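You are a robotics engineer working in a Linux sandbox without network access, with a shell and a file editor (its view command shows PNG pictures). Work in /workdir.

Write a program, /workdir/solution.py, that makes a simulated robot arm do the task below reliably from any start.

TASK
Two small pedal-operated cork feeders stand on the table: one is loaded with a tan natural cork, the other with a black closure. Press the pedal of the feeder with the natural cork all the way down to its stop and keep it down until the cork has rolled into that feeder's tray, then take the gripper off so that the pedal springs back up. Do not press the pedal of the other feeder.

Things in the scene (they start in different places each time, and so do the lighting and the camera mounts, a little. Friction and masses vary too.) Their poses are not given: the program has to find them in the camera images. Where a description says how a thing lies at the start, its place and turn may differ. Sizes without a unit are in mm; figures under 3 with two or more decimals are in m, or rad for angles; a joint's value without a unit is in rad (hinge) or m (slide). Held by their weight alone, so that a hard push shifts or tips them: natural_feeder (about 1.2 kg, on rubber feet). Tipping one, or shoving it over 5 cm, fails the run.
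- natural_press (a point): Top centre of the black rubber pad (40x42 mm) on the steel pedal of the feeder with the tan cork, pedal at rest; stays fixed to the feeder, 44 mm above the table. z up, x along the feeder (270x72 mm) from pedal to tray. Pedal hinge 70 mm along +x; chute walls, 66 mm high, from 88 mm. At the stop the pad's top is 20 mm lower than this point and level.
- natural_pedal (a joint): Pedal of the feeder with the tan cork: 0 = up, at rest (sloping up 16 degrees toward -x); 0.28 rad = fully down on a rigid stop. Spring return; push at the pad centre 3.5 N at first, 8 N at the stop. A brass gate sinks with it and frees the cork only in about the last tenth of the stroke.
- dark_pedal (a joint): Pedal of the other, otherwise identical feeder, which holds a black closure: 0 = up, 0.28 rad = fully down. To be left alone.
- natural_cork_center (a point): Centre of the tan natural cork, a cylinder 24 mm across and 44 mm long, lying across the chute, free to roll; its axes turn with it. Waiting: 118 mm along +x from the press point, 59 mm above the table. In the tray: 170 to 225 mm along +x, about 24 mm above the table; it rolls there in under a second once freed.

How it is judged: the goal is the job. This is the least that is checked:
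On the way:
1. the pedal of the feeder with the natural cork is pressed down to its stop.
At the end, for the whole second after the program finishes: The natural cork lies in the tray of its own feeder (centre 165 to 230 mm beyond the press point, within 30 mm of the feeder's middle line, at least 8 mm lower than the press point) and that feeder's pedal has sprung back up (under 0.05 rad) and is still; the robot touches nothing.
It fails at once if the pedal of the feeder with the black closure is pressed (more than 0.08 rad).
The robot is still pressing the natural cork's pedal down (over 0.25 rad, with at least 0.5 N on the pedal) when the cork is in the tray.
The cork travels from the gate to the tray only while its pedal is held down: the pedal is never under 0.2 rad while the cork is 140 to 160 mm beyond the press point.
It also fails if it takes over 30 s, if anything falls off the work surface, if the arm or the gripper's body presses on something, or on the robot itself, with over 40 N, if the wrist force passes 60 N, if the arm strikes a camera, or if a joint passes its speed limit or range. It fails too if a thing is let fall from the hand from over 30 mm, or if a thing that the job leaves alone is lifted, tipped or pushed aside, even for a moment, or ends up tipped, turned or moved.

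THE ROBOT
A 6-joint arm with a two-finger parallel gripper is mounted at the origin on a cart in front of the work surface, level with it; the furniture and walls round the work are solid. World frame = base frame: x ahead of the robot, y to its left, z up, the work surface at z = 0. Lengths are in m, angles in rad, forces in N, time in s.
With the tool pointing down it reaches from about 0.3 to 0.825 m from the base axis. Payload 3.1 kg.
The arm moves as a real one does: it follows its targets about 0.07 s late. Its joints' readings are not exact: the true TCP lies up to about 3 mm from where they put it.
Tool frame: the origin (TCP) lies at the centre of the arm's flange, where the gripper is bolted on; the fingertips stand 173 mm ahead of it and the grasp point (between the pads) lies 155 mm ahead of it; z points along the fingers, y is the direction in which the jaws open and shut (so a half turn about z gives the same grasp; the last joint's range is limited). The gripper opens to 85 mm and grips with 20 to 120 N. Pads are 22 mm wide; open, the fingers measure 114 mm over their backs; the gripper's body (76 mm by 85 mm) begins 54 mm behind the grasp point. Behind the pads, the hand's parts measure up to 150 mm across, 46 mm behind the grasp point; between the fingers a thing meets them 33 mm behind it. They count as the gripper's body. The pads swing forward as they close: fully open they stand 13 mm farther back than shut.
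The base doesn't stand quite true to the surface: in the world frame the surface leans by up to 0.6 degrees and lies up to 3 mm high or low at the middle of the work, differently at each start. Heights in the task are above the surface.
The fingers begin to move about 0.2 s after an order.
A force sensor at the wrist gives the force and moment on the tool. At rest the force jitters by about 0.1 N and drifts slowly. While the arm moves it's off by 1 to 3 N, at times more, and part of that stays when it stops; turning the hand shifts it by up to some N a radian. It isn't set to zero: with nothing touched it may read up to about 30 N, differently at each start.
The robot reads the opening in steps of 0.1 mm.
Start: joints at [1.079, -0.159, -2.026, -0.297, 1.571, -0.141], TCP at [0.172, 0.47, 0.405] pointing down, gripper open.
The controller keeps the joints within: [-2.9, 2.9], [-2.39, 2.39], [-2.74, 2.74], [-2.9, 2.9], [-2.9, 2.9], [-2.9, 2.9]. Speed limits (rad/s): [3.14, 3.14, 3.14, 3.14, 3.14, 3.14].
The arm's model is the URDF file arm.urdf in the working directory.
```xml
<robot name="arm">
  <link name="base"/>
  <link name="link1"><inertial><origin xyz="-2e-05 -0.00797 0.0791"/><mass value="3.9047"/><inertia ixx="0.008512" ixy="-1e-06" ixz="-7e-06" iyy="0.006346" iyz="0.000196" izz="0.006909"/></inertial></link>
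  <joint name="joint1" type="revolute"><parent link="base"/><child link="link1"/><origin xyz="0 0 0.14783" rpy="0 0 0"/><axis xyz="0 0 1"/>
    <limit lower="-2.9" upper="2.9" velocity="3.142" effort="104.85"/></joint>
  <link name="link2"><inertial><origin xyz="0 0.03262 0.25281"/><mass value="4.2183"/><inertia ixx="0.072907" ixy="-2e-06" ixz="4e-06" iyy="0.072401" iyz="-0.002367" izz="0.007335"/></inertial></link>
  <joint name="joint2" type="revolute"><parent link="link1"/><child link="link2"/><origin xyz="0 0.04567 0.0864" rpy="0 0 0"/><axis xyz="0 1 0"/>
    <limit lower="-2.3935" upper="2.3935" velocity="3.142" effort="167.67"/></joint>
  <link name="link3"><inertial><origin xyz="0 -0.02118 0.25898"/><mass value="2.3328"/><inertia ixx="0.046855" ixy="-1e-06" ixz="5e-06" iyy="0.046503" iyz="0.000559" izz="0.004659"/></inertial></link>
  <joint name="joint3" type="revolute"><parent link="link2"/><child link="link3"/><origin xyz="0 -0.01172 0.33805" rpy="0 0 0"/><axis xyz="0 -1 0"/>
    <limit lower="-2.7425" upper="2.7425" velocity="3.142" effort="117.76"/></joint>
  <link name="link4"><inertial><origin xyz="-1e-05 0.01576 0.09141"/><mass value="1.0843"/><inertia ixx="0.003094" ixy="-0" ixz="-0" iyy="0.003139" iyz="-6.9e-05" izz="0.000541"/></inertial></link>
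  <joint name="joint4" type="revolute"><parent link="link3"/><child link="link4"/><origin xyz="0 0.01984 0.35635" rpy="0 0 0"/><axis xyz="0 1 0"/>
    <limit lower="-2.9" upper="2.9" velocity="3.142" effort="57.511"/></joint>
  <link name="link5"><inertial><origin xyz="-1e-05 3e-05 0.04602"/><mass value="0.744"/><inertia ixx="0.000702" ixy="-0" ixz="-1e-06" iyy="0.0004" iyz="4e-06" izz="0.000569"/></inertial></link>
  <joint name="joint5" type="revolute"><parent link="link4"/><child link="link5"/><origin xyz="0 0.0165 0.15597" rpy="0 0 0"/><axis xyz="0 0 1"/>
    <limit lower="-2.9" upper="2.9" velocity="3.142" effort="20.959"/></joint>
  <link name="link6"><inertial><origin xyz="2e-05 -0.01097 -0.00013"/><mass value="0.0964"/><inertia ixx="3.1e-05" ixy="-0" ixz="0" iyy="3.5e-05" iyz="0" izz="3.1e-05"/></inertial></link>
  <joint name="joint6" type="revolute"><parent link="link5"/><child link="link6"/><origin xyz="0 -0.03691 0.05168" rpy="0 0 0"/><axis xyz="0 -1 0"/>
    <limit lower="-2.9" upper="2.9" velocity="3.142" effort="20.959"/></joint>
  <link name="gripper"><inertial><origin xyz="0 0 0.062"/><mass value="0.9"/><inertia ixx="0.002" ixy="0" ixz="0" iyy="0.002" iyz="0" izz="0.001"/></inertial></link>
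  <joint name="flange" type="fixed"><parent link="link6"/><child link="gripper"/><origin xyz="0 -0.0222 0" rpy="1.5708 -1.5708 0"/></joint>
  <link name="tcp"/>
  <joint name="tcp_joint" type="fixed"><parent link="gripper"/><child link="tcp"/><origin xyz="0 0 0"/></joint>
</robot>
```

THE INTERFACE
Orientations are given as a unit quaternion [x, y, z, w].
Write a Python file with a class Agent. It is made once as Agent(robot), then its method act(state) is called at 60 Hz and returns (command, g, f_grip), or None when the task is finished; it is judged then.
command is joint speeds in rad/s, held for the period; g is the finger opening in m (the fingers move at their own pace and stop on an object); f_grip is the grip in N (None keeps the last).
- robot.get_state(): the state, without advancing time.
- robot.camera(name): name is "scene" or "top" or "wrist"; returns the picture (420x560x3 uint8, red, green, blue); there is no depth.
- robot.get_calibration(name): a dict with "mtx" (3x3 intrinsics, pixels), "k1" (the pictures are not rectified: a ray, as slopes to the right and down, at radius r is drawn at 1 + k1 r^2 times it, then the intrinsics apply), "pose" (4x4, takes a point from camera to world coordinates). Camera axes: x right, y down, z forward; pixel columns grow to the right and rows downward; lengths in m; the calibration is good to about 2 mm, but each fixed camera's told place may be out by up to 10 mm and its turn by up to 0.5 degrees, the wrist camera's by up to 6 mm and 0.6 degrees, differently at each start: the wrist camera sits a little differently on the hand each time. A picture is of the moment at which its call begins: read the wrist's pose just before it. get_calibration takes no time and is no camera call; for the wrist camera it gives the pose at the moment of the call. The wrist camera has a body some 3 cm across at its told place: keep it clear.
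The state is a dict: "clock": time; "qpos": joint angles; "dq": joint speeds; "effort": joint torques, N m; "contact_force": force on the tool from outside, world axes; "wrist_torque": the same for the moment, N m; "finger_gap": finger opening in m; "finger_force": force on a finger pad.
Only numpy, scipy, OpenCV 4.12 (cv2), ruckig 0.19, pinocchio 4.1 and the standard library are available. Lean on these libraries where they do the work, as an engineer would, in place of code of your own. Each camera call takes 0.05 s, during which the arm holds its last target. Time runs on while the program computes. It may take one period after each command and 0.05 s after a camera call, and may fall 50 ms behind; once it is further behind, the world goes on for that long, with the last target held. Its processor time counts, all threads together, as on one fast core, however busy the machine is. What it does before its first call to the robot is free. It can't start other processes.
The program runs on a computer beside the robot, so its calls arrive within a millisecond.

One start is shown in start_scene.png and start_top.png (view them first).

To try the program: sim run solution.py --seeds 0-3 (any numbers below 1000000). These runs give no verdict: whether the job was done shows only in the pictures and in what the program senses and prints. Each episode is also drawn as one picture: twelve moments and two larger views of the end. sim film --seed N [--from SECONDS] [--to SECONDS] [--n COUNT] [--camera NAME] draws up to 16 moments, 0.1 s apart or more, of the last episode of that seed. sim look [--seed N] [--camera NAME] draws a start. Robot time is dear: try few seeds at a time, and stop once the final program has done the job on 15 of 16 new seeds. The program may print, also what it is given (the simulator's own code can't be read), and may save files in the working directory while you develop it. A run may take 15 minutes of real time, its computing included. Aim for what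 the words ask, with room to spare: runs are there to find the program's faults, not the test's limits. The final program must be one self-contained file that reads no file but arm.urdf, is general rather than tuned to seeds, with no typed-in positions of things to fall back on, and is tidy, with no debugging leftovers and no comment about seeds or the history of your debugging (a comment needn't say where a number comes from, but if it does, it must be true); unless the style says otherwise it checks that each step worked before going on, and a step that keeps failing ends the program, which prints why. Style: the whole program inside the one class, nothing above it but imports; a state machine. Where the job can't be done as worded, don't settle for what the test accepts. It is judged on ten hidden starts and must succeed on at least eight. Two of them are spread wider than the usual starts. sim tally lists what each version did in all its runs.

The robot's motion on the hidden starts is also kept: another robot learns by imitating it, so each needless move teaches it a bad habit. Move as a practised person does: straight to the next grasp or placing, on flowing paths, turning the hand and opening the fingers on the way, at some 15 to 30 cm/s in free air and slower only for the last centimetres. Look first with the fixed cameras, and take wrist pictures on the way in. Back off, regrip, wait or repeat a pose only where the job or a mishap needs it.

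View /workdir/start_scene.png

View /workdir/start_top.png

```bash
cd /workdir; ls -la; cat arm.urdf | head -50; sim --help; nproc; python -V
```

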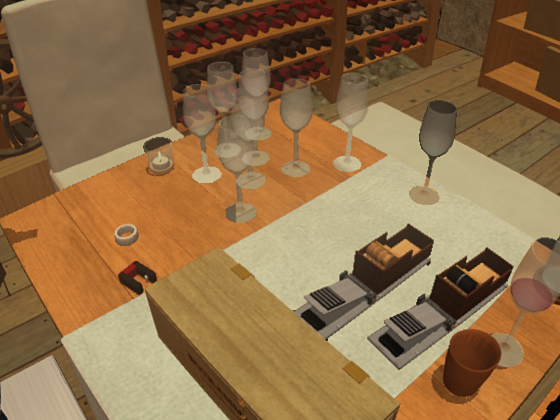

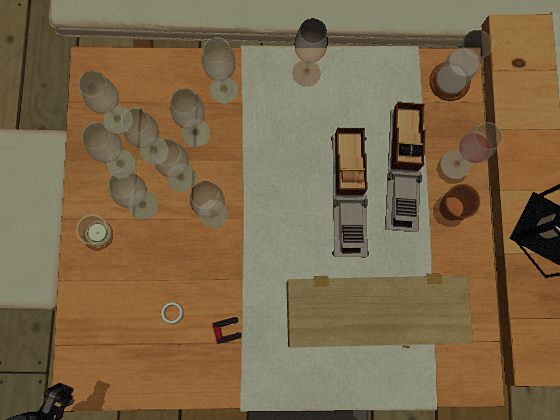

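```text
total 752
drwxr-xr-x  3 agent agent   4096 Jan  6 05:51 .
drwxr-xr-x 23 root  root    4096 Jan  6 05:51 ..
-rw-r--r--  1 agent agent   3039 Jan  1  1970 arm.urdf
drwxr-xr-x  2 agent agent   4096 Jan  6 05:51 pics
-rw-r--r--  1 agent agent 366828 Jan  1  1970 start_scene.png
-rw-r--r--  1 agent agent 383229 Jan  1  1970 start_top.png
<robot name="arm">
  <link name="base"/>
  <link name="link1"><inertial><origin xyz="-2e-05 -0.00797 0.0791"/><mass value="3.9047"/><inertia ixx="0.008512" ixy="-1e-06" ixz="-7e-06" iyy="0.006346" iyz="0.000196" izz="0.006909"/></inertial></link>
  <joint name="joint1" type="revolute"><parent link="base"/><child link="link1"/><origin xyz="0 0 0.14783" rpy="0 0 0"/><axis xyz="0 0 1"/>
    <limit lower="-2.9" upper="2.9" velocity="3.142" effort="104.85"/></joint>
  <link name="link2"><inertial><origin xyz="0 0.03262 0.25281"/><mass value="4.2183"/><inertia ixx="0.072907" ixy="-2e-06" ixz="4e-06" iyy="0.072401" iyz="-0.002367" izz="0.007335"/></inertial></link>
  <joint name="joint2" type="revolute"><parent link="link1"/><child link="link2"/><origin xyz="0 0.04567 0.0864" rpy="0 0 0"/><axis xyz="0 1 0"/>
    <limit lower="-2.3935" upper="2.3935" velocity="3.142" effort="167.67"/></joint>
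  <link name="link3"><inertial><origin xyz="0 -0.02118 0.25898"/><mass value="2.3328"/><inertia ixx="0.046855" ixy="-1e-06" ixz="5e-06" iyy="0.046503" iyz="0.000559" izz="0.004659"/></inertial></link>
  <joint name="joint3" type="revolute"><parent link="link2"/><child link="link3"/><origin xyz="0 -0.01172 0.33805" rpy="0 0 0"/><axis xyz="0 -1 0"/>
    <limit lower="-2.7425" upper="2.7425" velocity="3.142" effort="117.76"/></joint>
  <link name="link4"><inertial><origin xyz="-1e-05 0.01576 0.09141"/><mass value="1.0843"/><inertia ixx="0.003094" ixy="-0" ixz="-0" iyy="0.003139" iyz="-6.9e-05" izz="0.000541"/></inertial></link>
  <joint name="joint4" type="revolute"><parent link="link3"/><child link="link4"/><origin xyz="0 0.01984 0.35635" rpy="0 0 0"/><axis xyz="0 1 0"/>
    <limit lower="-2.9" upper="2.9" velocity="3.142" effort="57.511"/></joint>
  <link name="link5"><inertial><origin xyz="-1e-05 3e-05 0.04602"/><mass value="0.744"/><inertia ixx="0.000702" ixy="-0" ixz="-1e-06" iyy="0.0004" iyz="4e-06" izz="0.000569"/></inertial></link>
  <joint name="joint5" type="revolute"><parent link="link4"/><child link="link5"/><origin xyz="0 0.0165 0.15597" rpy="0 0 0"/><axis xyz="0 0 1"/>
    <limit lower="-2.9" upper="2.9" velocity="3.142" effort="20.959"/></joint>
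  <link name="link6"><inertial><origin xyz="2e-05 -0.01097 -0.00013"/><mass value="0.0964"/><inertia ixx="3.1e-05" ixy="-0" ixz="0" iyy="3.5e-05" iyz="0" izz="3.1e-05"/></inertial></link>
  <joint name="joint6" type="revolute"><parent link="link5"/><child link="link6"/><origin xyz="0 -0.03691 0.05168" rpy="0 0 0"/><axis xyz="0 -1 0"/>
    <limit lower="-2.9" upper="2.9" velocity="3.142" effort="20.959"/></joint>
  <link name="gripper"><inertial><origin xyz="0 0 0.062"/><mass value="0.9"/><inertia ixx="0.002" ixy="0" ixz="0" iyy="0.002" iyz="0" izz="0.001"/></inertial></link>
  <joint name="flange" type="fixed"><parent link="link6"/><child link="gripper"/><origin xyz="0 -0.0222 0" rpy="1.5708 -1.5708 0"/></joint>
  <link name="tcp"/>
  <joint name="tcp_joint" type="fixed"><parent link="gripper"/><child link="tcp"/><origin xyz="0 0 0"/></joint>
</robot>usage: sim [-h] {run,look,film,tally} ...

positional arguments:
  {run,look,film,tally}

options:
  -h, --help            show this help message and exit
4
Python 3.13.15
```

```bash
cd /workdir; sim run --help; sim look --help; sim film --help; for s in 1 2 3; do sim look --seed $s; done; ls pics; python -c "import matplotlib, PIL; print('ok')"
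```

```text
usage: sim run [-h] [--seeds SEEDS] [--film] program

positional arguments:
  program

options:
  -h, --help     show this help message and exit
  --seeds SEEDS
  --film
usage: sim look [-h] [--seed SEED] [--camera CAMERA]

options:
  -h, --help       show this help message and exit
  --seed SEED
  --camera CAMERA
usage: sim film [-h] [--seed SEED] [--from START] [--to STOP] [--n N]
                [--camera CAMERA]

options:
  -h, --help       show this help message and exit
  --seed SEED
  --from START
  --to STOP
  --n N
  --camera CAMERA
picture: /workdir/pics/look_1.png
picture: /workdir/pics/look_2.png
picture: /workdir/pics/look_3.png
look_1.png
look_2.png
look_3.png
Traceback (most recent call last):
  File "<string>", line 1, in <module>
    import matplotlib, PIL; print('ok')
    ^^^^^^^^^^^^^^^^^^^^^^
ModuleNotFoundError: No module named 'matplotlib'
```

View /workdir/pics/look_1.png

View /workdir/pics/look_2.png

View /workdir/pics/look_3.png

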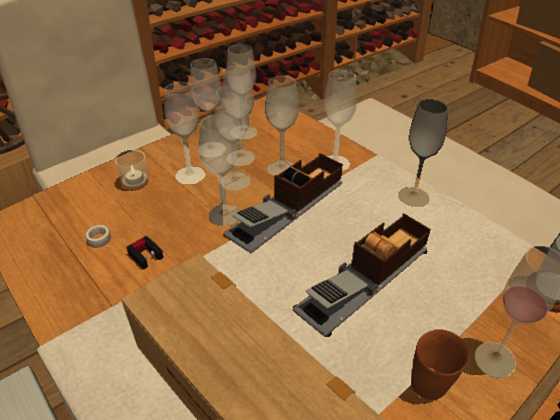

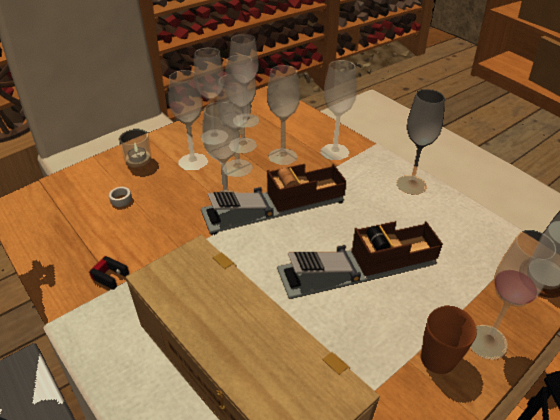

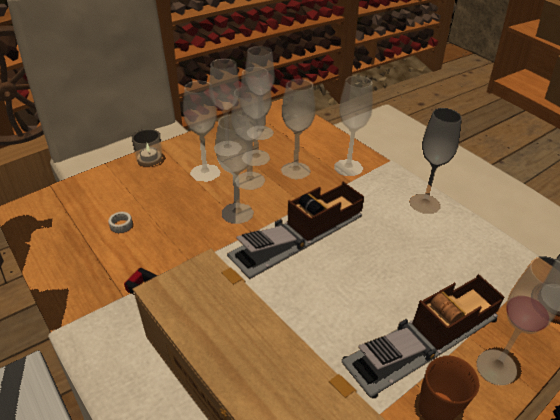

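```bash
cd /workdir; mkdir -p dev data; cat > dev/cap.py <<'E'
import numpy as np, cv2, os, pickle, glob
class Agent:
    def __init__(s, robot): s.r=robot
    def act(s, st):
        d={'st':st}
        for n in ['top','scene','wrist']:
            d[n+'_c']=s.r.get_calibration(n); d[n]=s.r.camera(n)
        k=len(glob.glob('data/cap_*.pkl'))
        pickle.dump(d,open('data/cap_%02d.pkl'%k,'wb'))
        print(k,st, [d[n+'_c'] for n in ['top','scene','wrist']])
        return None
E
sim run dev/cap.py --seeds 0-1; ls data pics
```

```text
seed 0: ran (1.45 s)
  peaks (forces smoothed over 0.04 s; joint_speed as a share of its limit): {'wrist_N': 0.08, 'joint_speed': 0.0}
  printed:
    1 {'clock': 0.0, 'qpos': array([ 1.07950047, -0.15849373, -2.0329033 , -0.28942831,  1.57266509,
           -0.14100457]), 'dq': array([ 1.69648182e-03, -1.92981007e-03, -3.88560205e-03, -1.91010076e-03,
           -3.26270144e-03,  9.86231208e-05]), 'effort': array([-7.12140633e-03, -2.36158014e+01,  1.82098544e+01, -4.44139780e+00,
            3.32875397e-04,  5.71579482e-03]), 'contact_force': array([ 2.45202308,  4.65565853, -7.79458343]), 'wrist_torque': array([ 0.11578565, -0.14817764, -0.05053322]), 'finger_force': 0.0, 'finger_gap': 0.085392} [{'mtx': array([[640.78181397,   0.        , 282.26882936],
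           [  0.        , 640.78181397, 210.32412151],
           [  0.        ,   0.        ,   1.        ]]), 'k1': 0.056491831545130516, 'pose': array([[-2.74294300e-04, -9.80520494e-01,  1.96416612e-01,
             3.39317003e-01],
           [-9.99994111e-01,  9.40875091e-04,  3.30040631e-03,
             1.23987281e-01],
           [-3.42091952e-03, -1.96414550e-01, -9.80514978e-01,
             1.36697313e+00],
           [ 0.00000000e+00,  0.00000000e+00,  0.00000000e+00,
             1.00000000e+00]])}, {'mtx': array([[505.66238394,   0.        , 278.19325615],
           [  0.        , 505.66238394, 215.1817909 ],
           [  0.        ,   0.        ,   1.        ]]), 'k1': -0.18175212617837272, 'pose': array([[ 0.77816471, -0.4319951 ,  0.45589463,  0.18776475],
           [-0.62723661, -0.4973763 ,  0.5993255 , -0.40265646],
           [-0.0321545 , -0.75232775, -0.65800383,  0.62746045],
           [ 0.        ,  0.        ,  0.        ,  1.        ]])}, {'mtx': array([[415.87711147,   0.        , 280.4005846 ],
           [  0.        , 415.87711147, 212.2738192 ],
           [  0.        ,   0.        ,   1.        ]]), 'k1': -0.07306627524327605, 'pose': array([[ 0.93939426, -0.32337   , -0.11388711,  0.21048227],
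           [-0.34282089, -0.88939596, -0.30240478,  0.53894056],
           [-0.0035021 ,  0.3231202 , -0.94635145,  0.36734888],
           [ 0.        ,  0.        ,  0.        ,  1.        ]])}]
seed 1: ran (1.45 s)
  peaks (forces smoothed over 0.04 s; joint_speed as a share of its limit): {'wrist_N': 0.05, 'joint_speed': 0.0}
  printed:
    0 {'clock': 0.0, 'qpos': array([ 1.08139744, -0.15848962, -2.03290287, -0.28943475,  1.57274449,
           -0.14099933]), 'dq': array([-4.89875497e-04, -9.86430847e-05, -3.35303557e-03, -1.05268444e-04,
            4.38743855e-03,  3.34458388e-03]), 'effort': array([-1.16725989e-01, -2.34010639e+01,  1.82498224e+01, -4.44319812e+00,
            1.17566050e-02,  1.32746213e-02]), 'contact_force': array([ 0.6775211 , -4.47910792, -2.01103776]), 'wrist_torque': array([-0.03589681,  0.02612916, -0.04794356]), 'finger_force': 0.0, 'finger_gap': 0.085392} [{'mtx': array([[640.78181397,   0.        , 282.26882936],
           [  0.        , 640.78181397, 210.32412151],
           [  0.        ,   0.        ,   1.        ]]), 'k1': 0.056491831545130516, 'pose': array([[-0.0188781 , -0.98616357,  0.16469678,  0.34514869],
           [-0.99982063,  0.01836949, -0.00461084,  0.12315809],
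           [ 0.00152165, -0.16475429, -0.98633347,  1.35841728],
           [ 0.        ,  0.        ,  0.        ,  1.        ]])}, {'mtx': array([[505.66238394,   0.        , 278.19325615],
           [  0.        , 505.66238394, 215.1817909 ],
           [  0.        ,   0.        ,   1.        ]]), 'k1': -0.18175212617837272, 'pose': array([[ 0.7799717 , -0.41801873,  0.46573007,  0.21075752],
           [-0.62574224, -0.50959709,  0.59055691, -0.37925929],
           [-0.00952917, -0.75204465, -0.65904328,  0.62967659],
           [ 0.        ,  0.        ,  0.        ,  1.        ]])}, {'mtx': array([[415.87711147,   0.        , 280.4005846 ],
           [  0.        , 415.87711147, 212.2738192 ],
           [  0.        ,   0.        ,   1.        ]]), 'k1': -0.07306627524327605, 'pose': array([[ 0.94004343, -0.32165769, -0.11337848,  0.20945077],
           [-0.34103595, -0.89002212, -0.30258075,  0.53934403],
           [-0.00358193,  0.32310518, -0.94635628,  0.36734727],
           [ 0.        ,  0.        ,  0.        ,  1.        ]])}]
2 run
data:
cap_00.pkl
cap_01.pkl

pics:
look_1.png
look_2.png
look_3.png
```

```bash
cd /workdir; mv data/cap_00.pkl data/s1.pkl; mv data/cap_01.pkl data/s0.pkl; cat > dev/cap.py <<'E'
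import numpy as np, pickle
class Agent:
    def __init__(s, robot): s.r=robot
    def act(s, st):
        d={'st':st}
        for n in ['top','scene']:
            d[n+'_c']=s.r.get_calibration(n); d[n]=s.r.camera(n)
        k='data/t%d.pkl'%int(abs(d['top_c']['pose'][0,3])*1e7)
        pickle.dump(d,open(k,'wb'))
        print('FILE',k)
        return None
E
cat > dev/ren.py <<'E'
import sys,re,os
seed=None
for l in sys.stdin:
    print(l,end='')
    m=re.match(r'seed (\d+)',l)
    if m: seed=m.group(1)
    m=re.search(r'FILE (\S+)',l)
    if m: os.rename(m.group(1),'data/%s%s.pkl'%(sys.argv[1],seed))
E
sim run dev/cap.py --seeds 2-11 | python dev/ren.py s | grep seed
python - <<'E'
import pickle,cv2,numpy as np
ims=[pickle.load(open(f'data/s{i}.pkl','rb'))['top'][0:330,170:560] for i in range(12)]
cv2.imwrite('pics/m.png',np.vstack([np.hstack(ims[i*4:i*4+4]) for i in range(3)])[...,::-1])
d=pickle.load(open('data/s1.pkl','rb'))
cv2.imwrite('pics/z.png',np.hstack([cv2.resize(d['top'][60:270,220:430],None,fx=4,fy=4,interpolation=cv2.INTER_CUBIC),cv2.resize(d['scene'][140:350,220:430],None,fx=4,fy=4,interpolation=cv2.INTER_CUBIC)])[...,::-1])
cv2.imwrite('pics/w.png',d['wrist'][...,::-1])
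E
```

View /workdir/pics/m.png

View /workdir/pics/z.png

View /workdir/pics/w.png

```text
seed 2: ran (1.4 s)
seed 3: ran (1.4 s)
seed 4: ran (1.4 s)
seed 5: ran (1.4 s)
seed 6: ran (1.4 s)
seed 7: ran (1.4 s)
seed 8: ran (1.4 s)
seed 9: ran (1.4 s)
seed 10: ran (1.4 s)
seed 11: ran (1.4 s)
```

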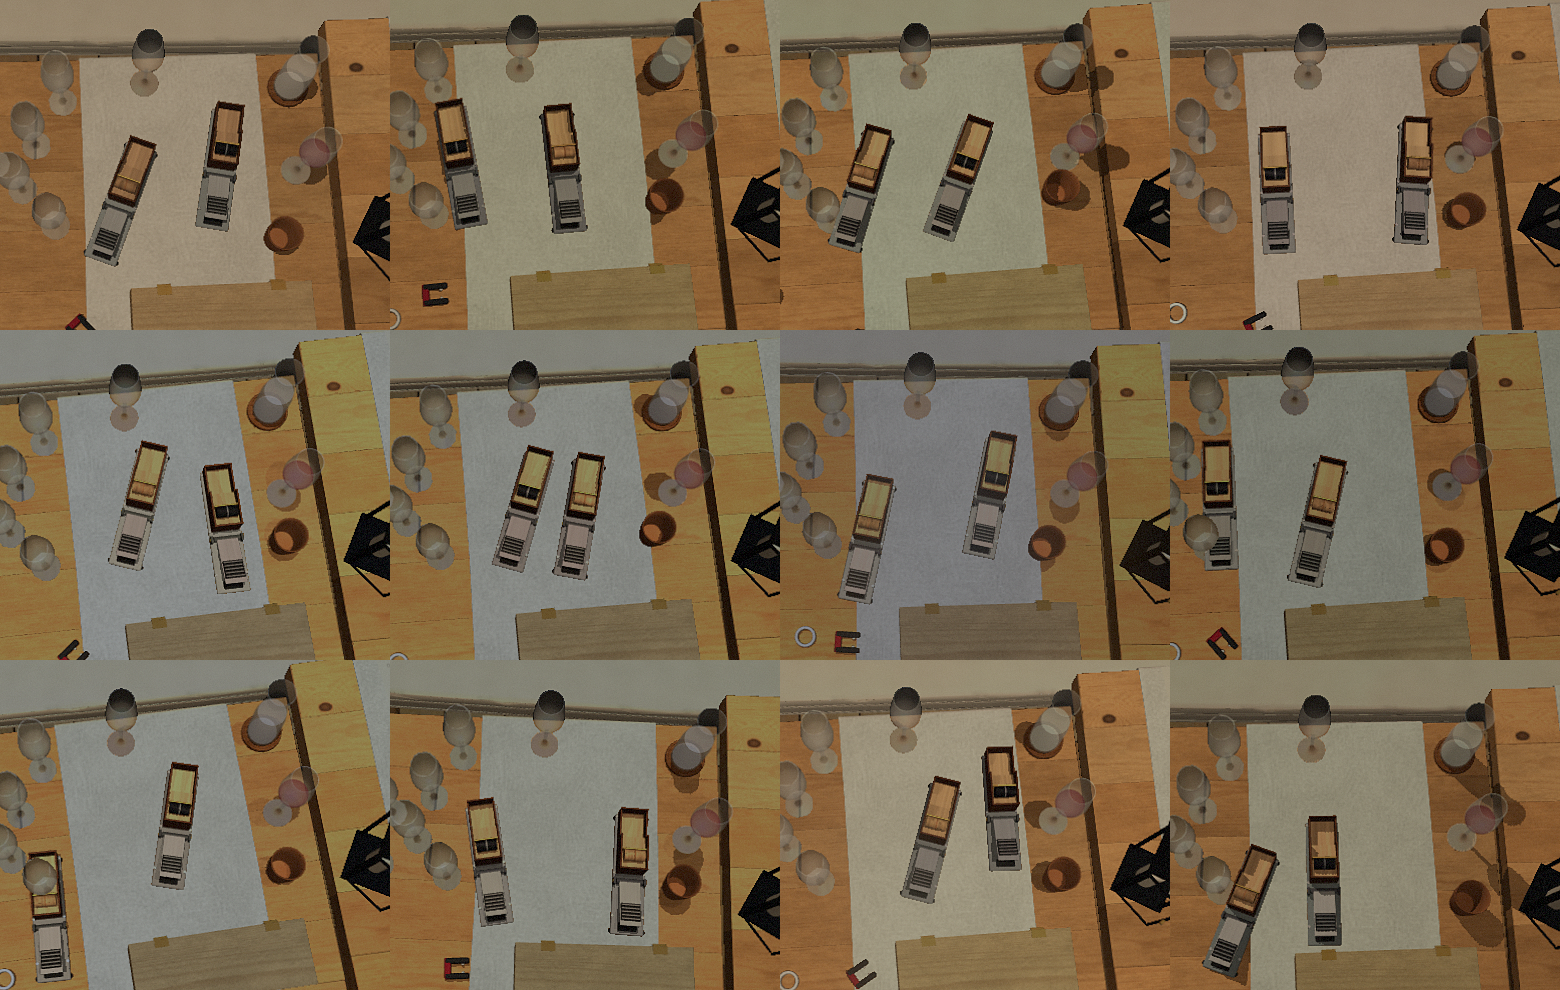

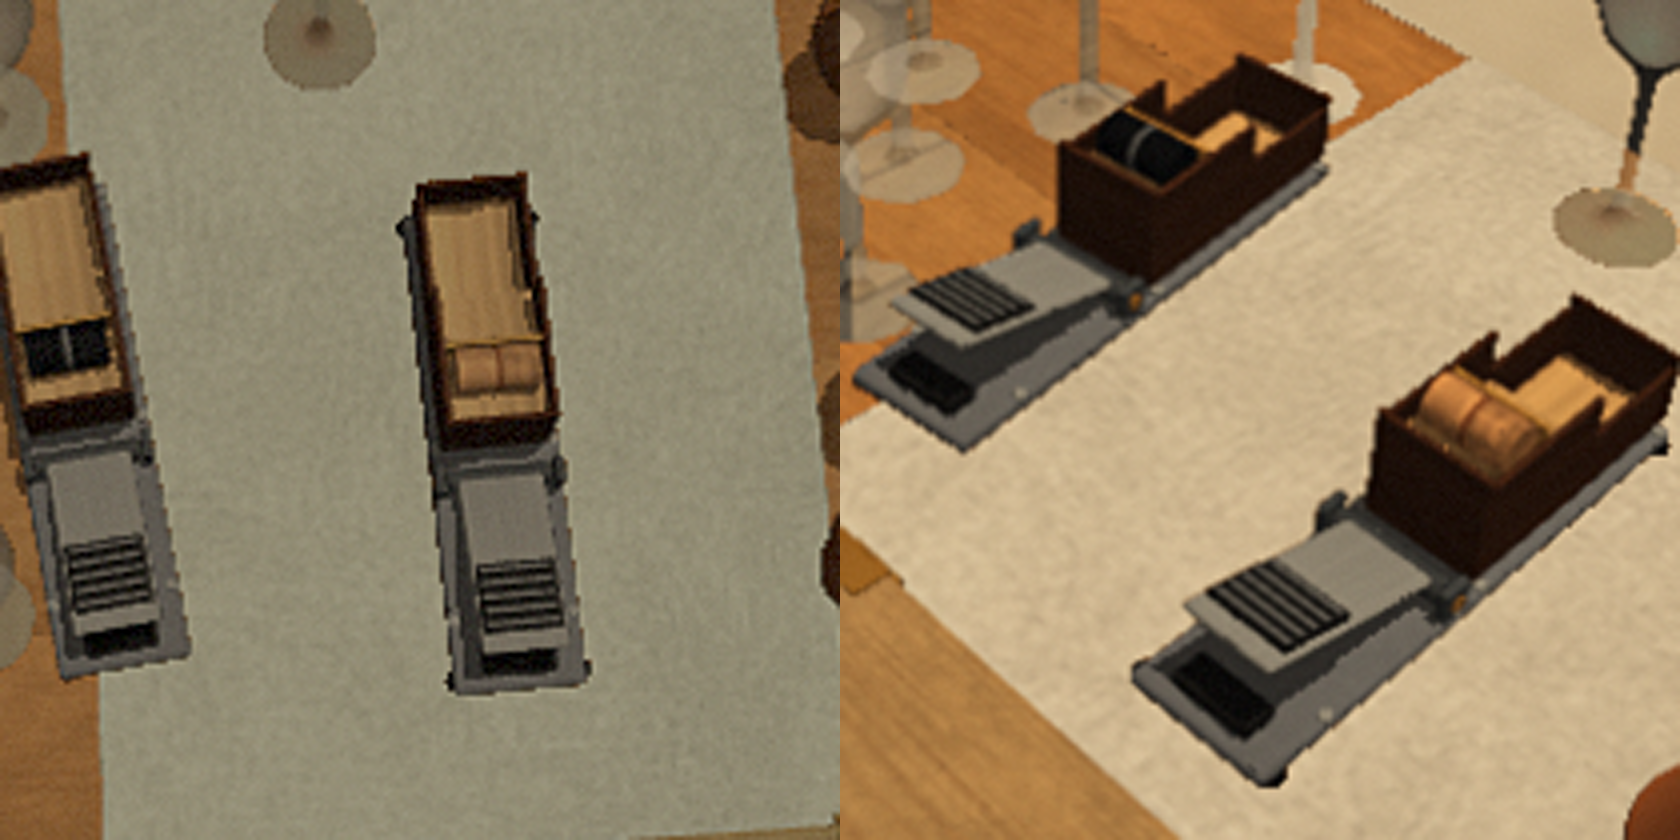

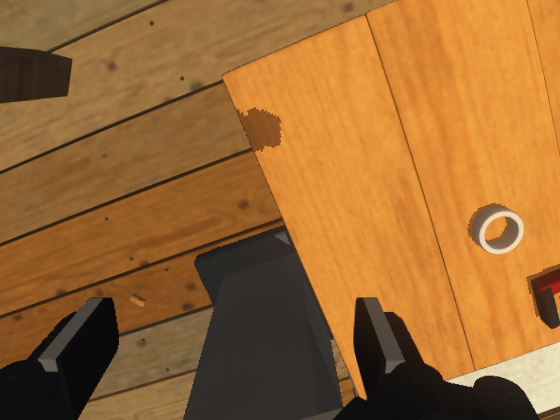

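```bash
cd /workdir; cat > dev/u.py <<'E'
import pickle,cv2,numpy as np
def load(n): return pickle.load(open(f'data/{n}.pkl','rb'))
def proj(c,P):
    T=c['pose'];p=(np.asarray(P,float)-T[:3,3])@T[:3,:3];s=p[...,:2]/p[...,2:]
    s=s*(1+c['k1']*(s**2).sum(-1,keepdims=True));K=c['mtx']
    return s*[K[0,0],K[1,1]]+K[:2,2]
def ray(c,uv):
    s=cv2.undistortPoints(np.array(uv,float).reshape(1,1,2),c['mtx'],np.array([c['k1'],0,0,0])).ravel()
    d=c['pose'][:3,:3]@np.r_[s,1];return c['pose'][:3,3],d/np.linalg.norm(d)
def tri(*a):
    A=0;b=0
    for c,uv in a:
        o,d=ray(c,uv);M=np.eye(3)-np.outer(d,d);A=A+M;b=b+M@o
    return np.linalg.solve(A,b)
def onz(c,uv,z):
    o,d=ray(c,uv);return o+d*(z-o[2])/d[2]
def ortho(im,c,z,x0=.2,x1=.95,y0=-.35,y1=.55,r=.001):
    X,Y=np.meshgrid(np.arange(x1,x0,-r),np.arange(y1,y0,-r),indexing='ij')
    uv=proj(c,np.dstack([X,Y,X*0+z])).astype('f4')
    return cv2.remap(im,uv[...,0],uv[...,1],cv2.INTER_CUBIC)
E
cat > dev/a.py <<'E'
from u import *
ims=[]
for s in [2,7,8]:
    d=load(f's{s}')
    ims.append(np.vstack([cv2.resize(d['top'][0:420,30:560][:380],None,fx=1.2,fy=1.2),cv2.resize(d['scene'][:,30:560],None,fx=1.2,fy=1.2)]))
cv2.imwrite('pics/m.png',np.hstack(ims)[...,::-1])
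d=load('s2')
cv2.imwrite('pics/z.png',np.hstack([cv2.resize(d['top'][20:300,60:300],None,fx=3,fy=3,interpolation=cv2.INTER_CUBIC),cv2.resize(d['scene'][20:300,120:400],None,fx=3,fy=3,interpolation=cv2.INTER_CUBIC)])[...,::-1])
E
python dev/a.py
```

View /workdir/pics/m.png

View /workdir/pics/z.png

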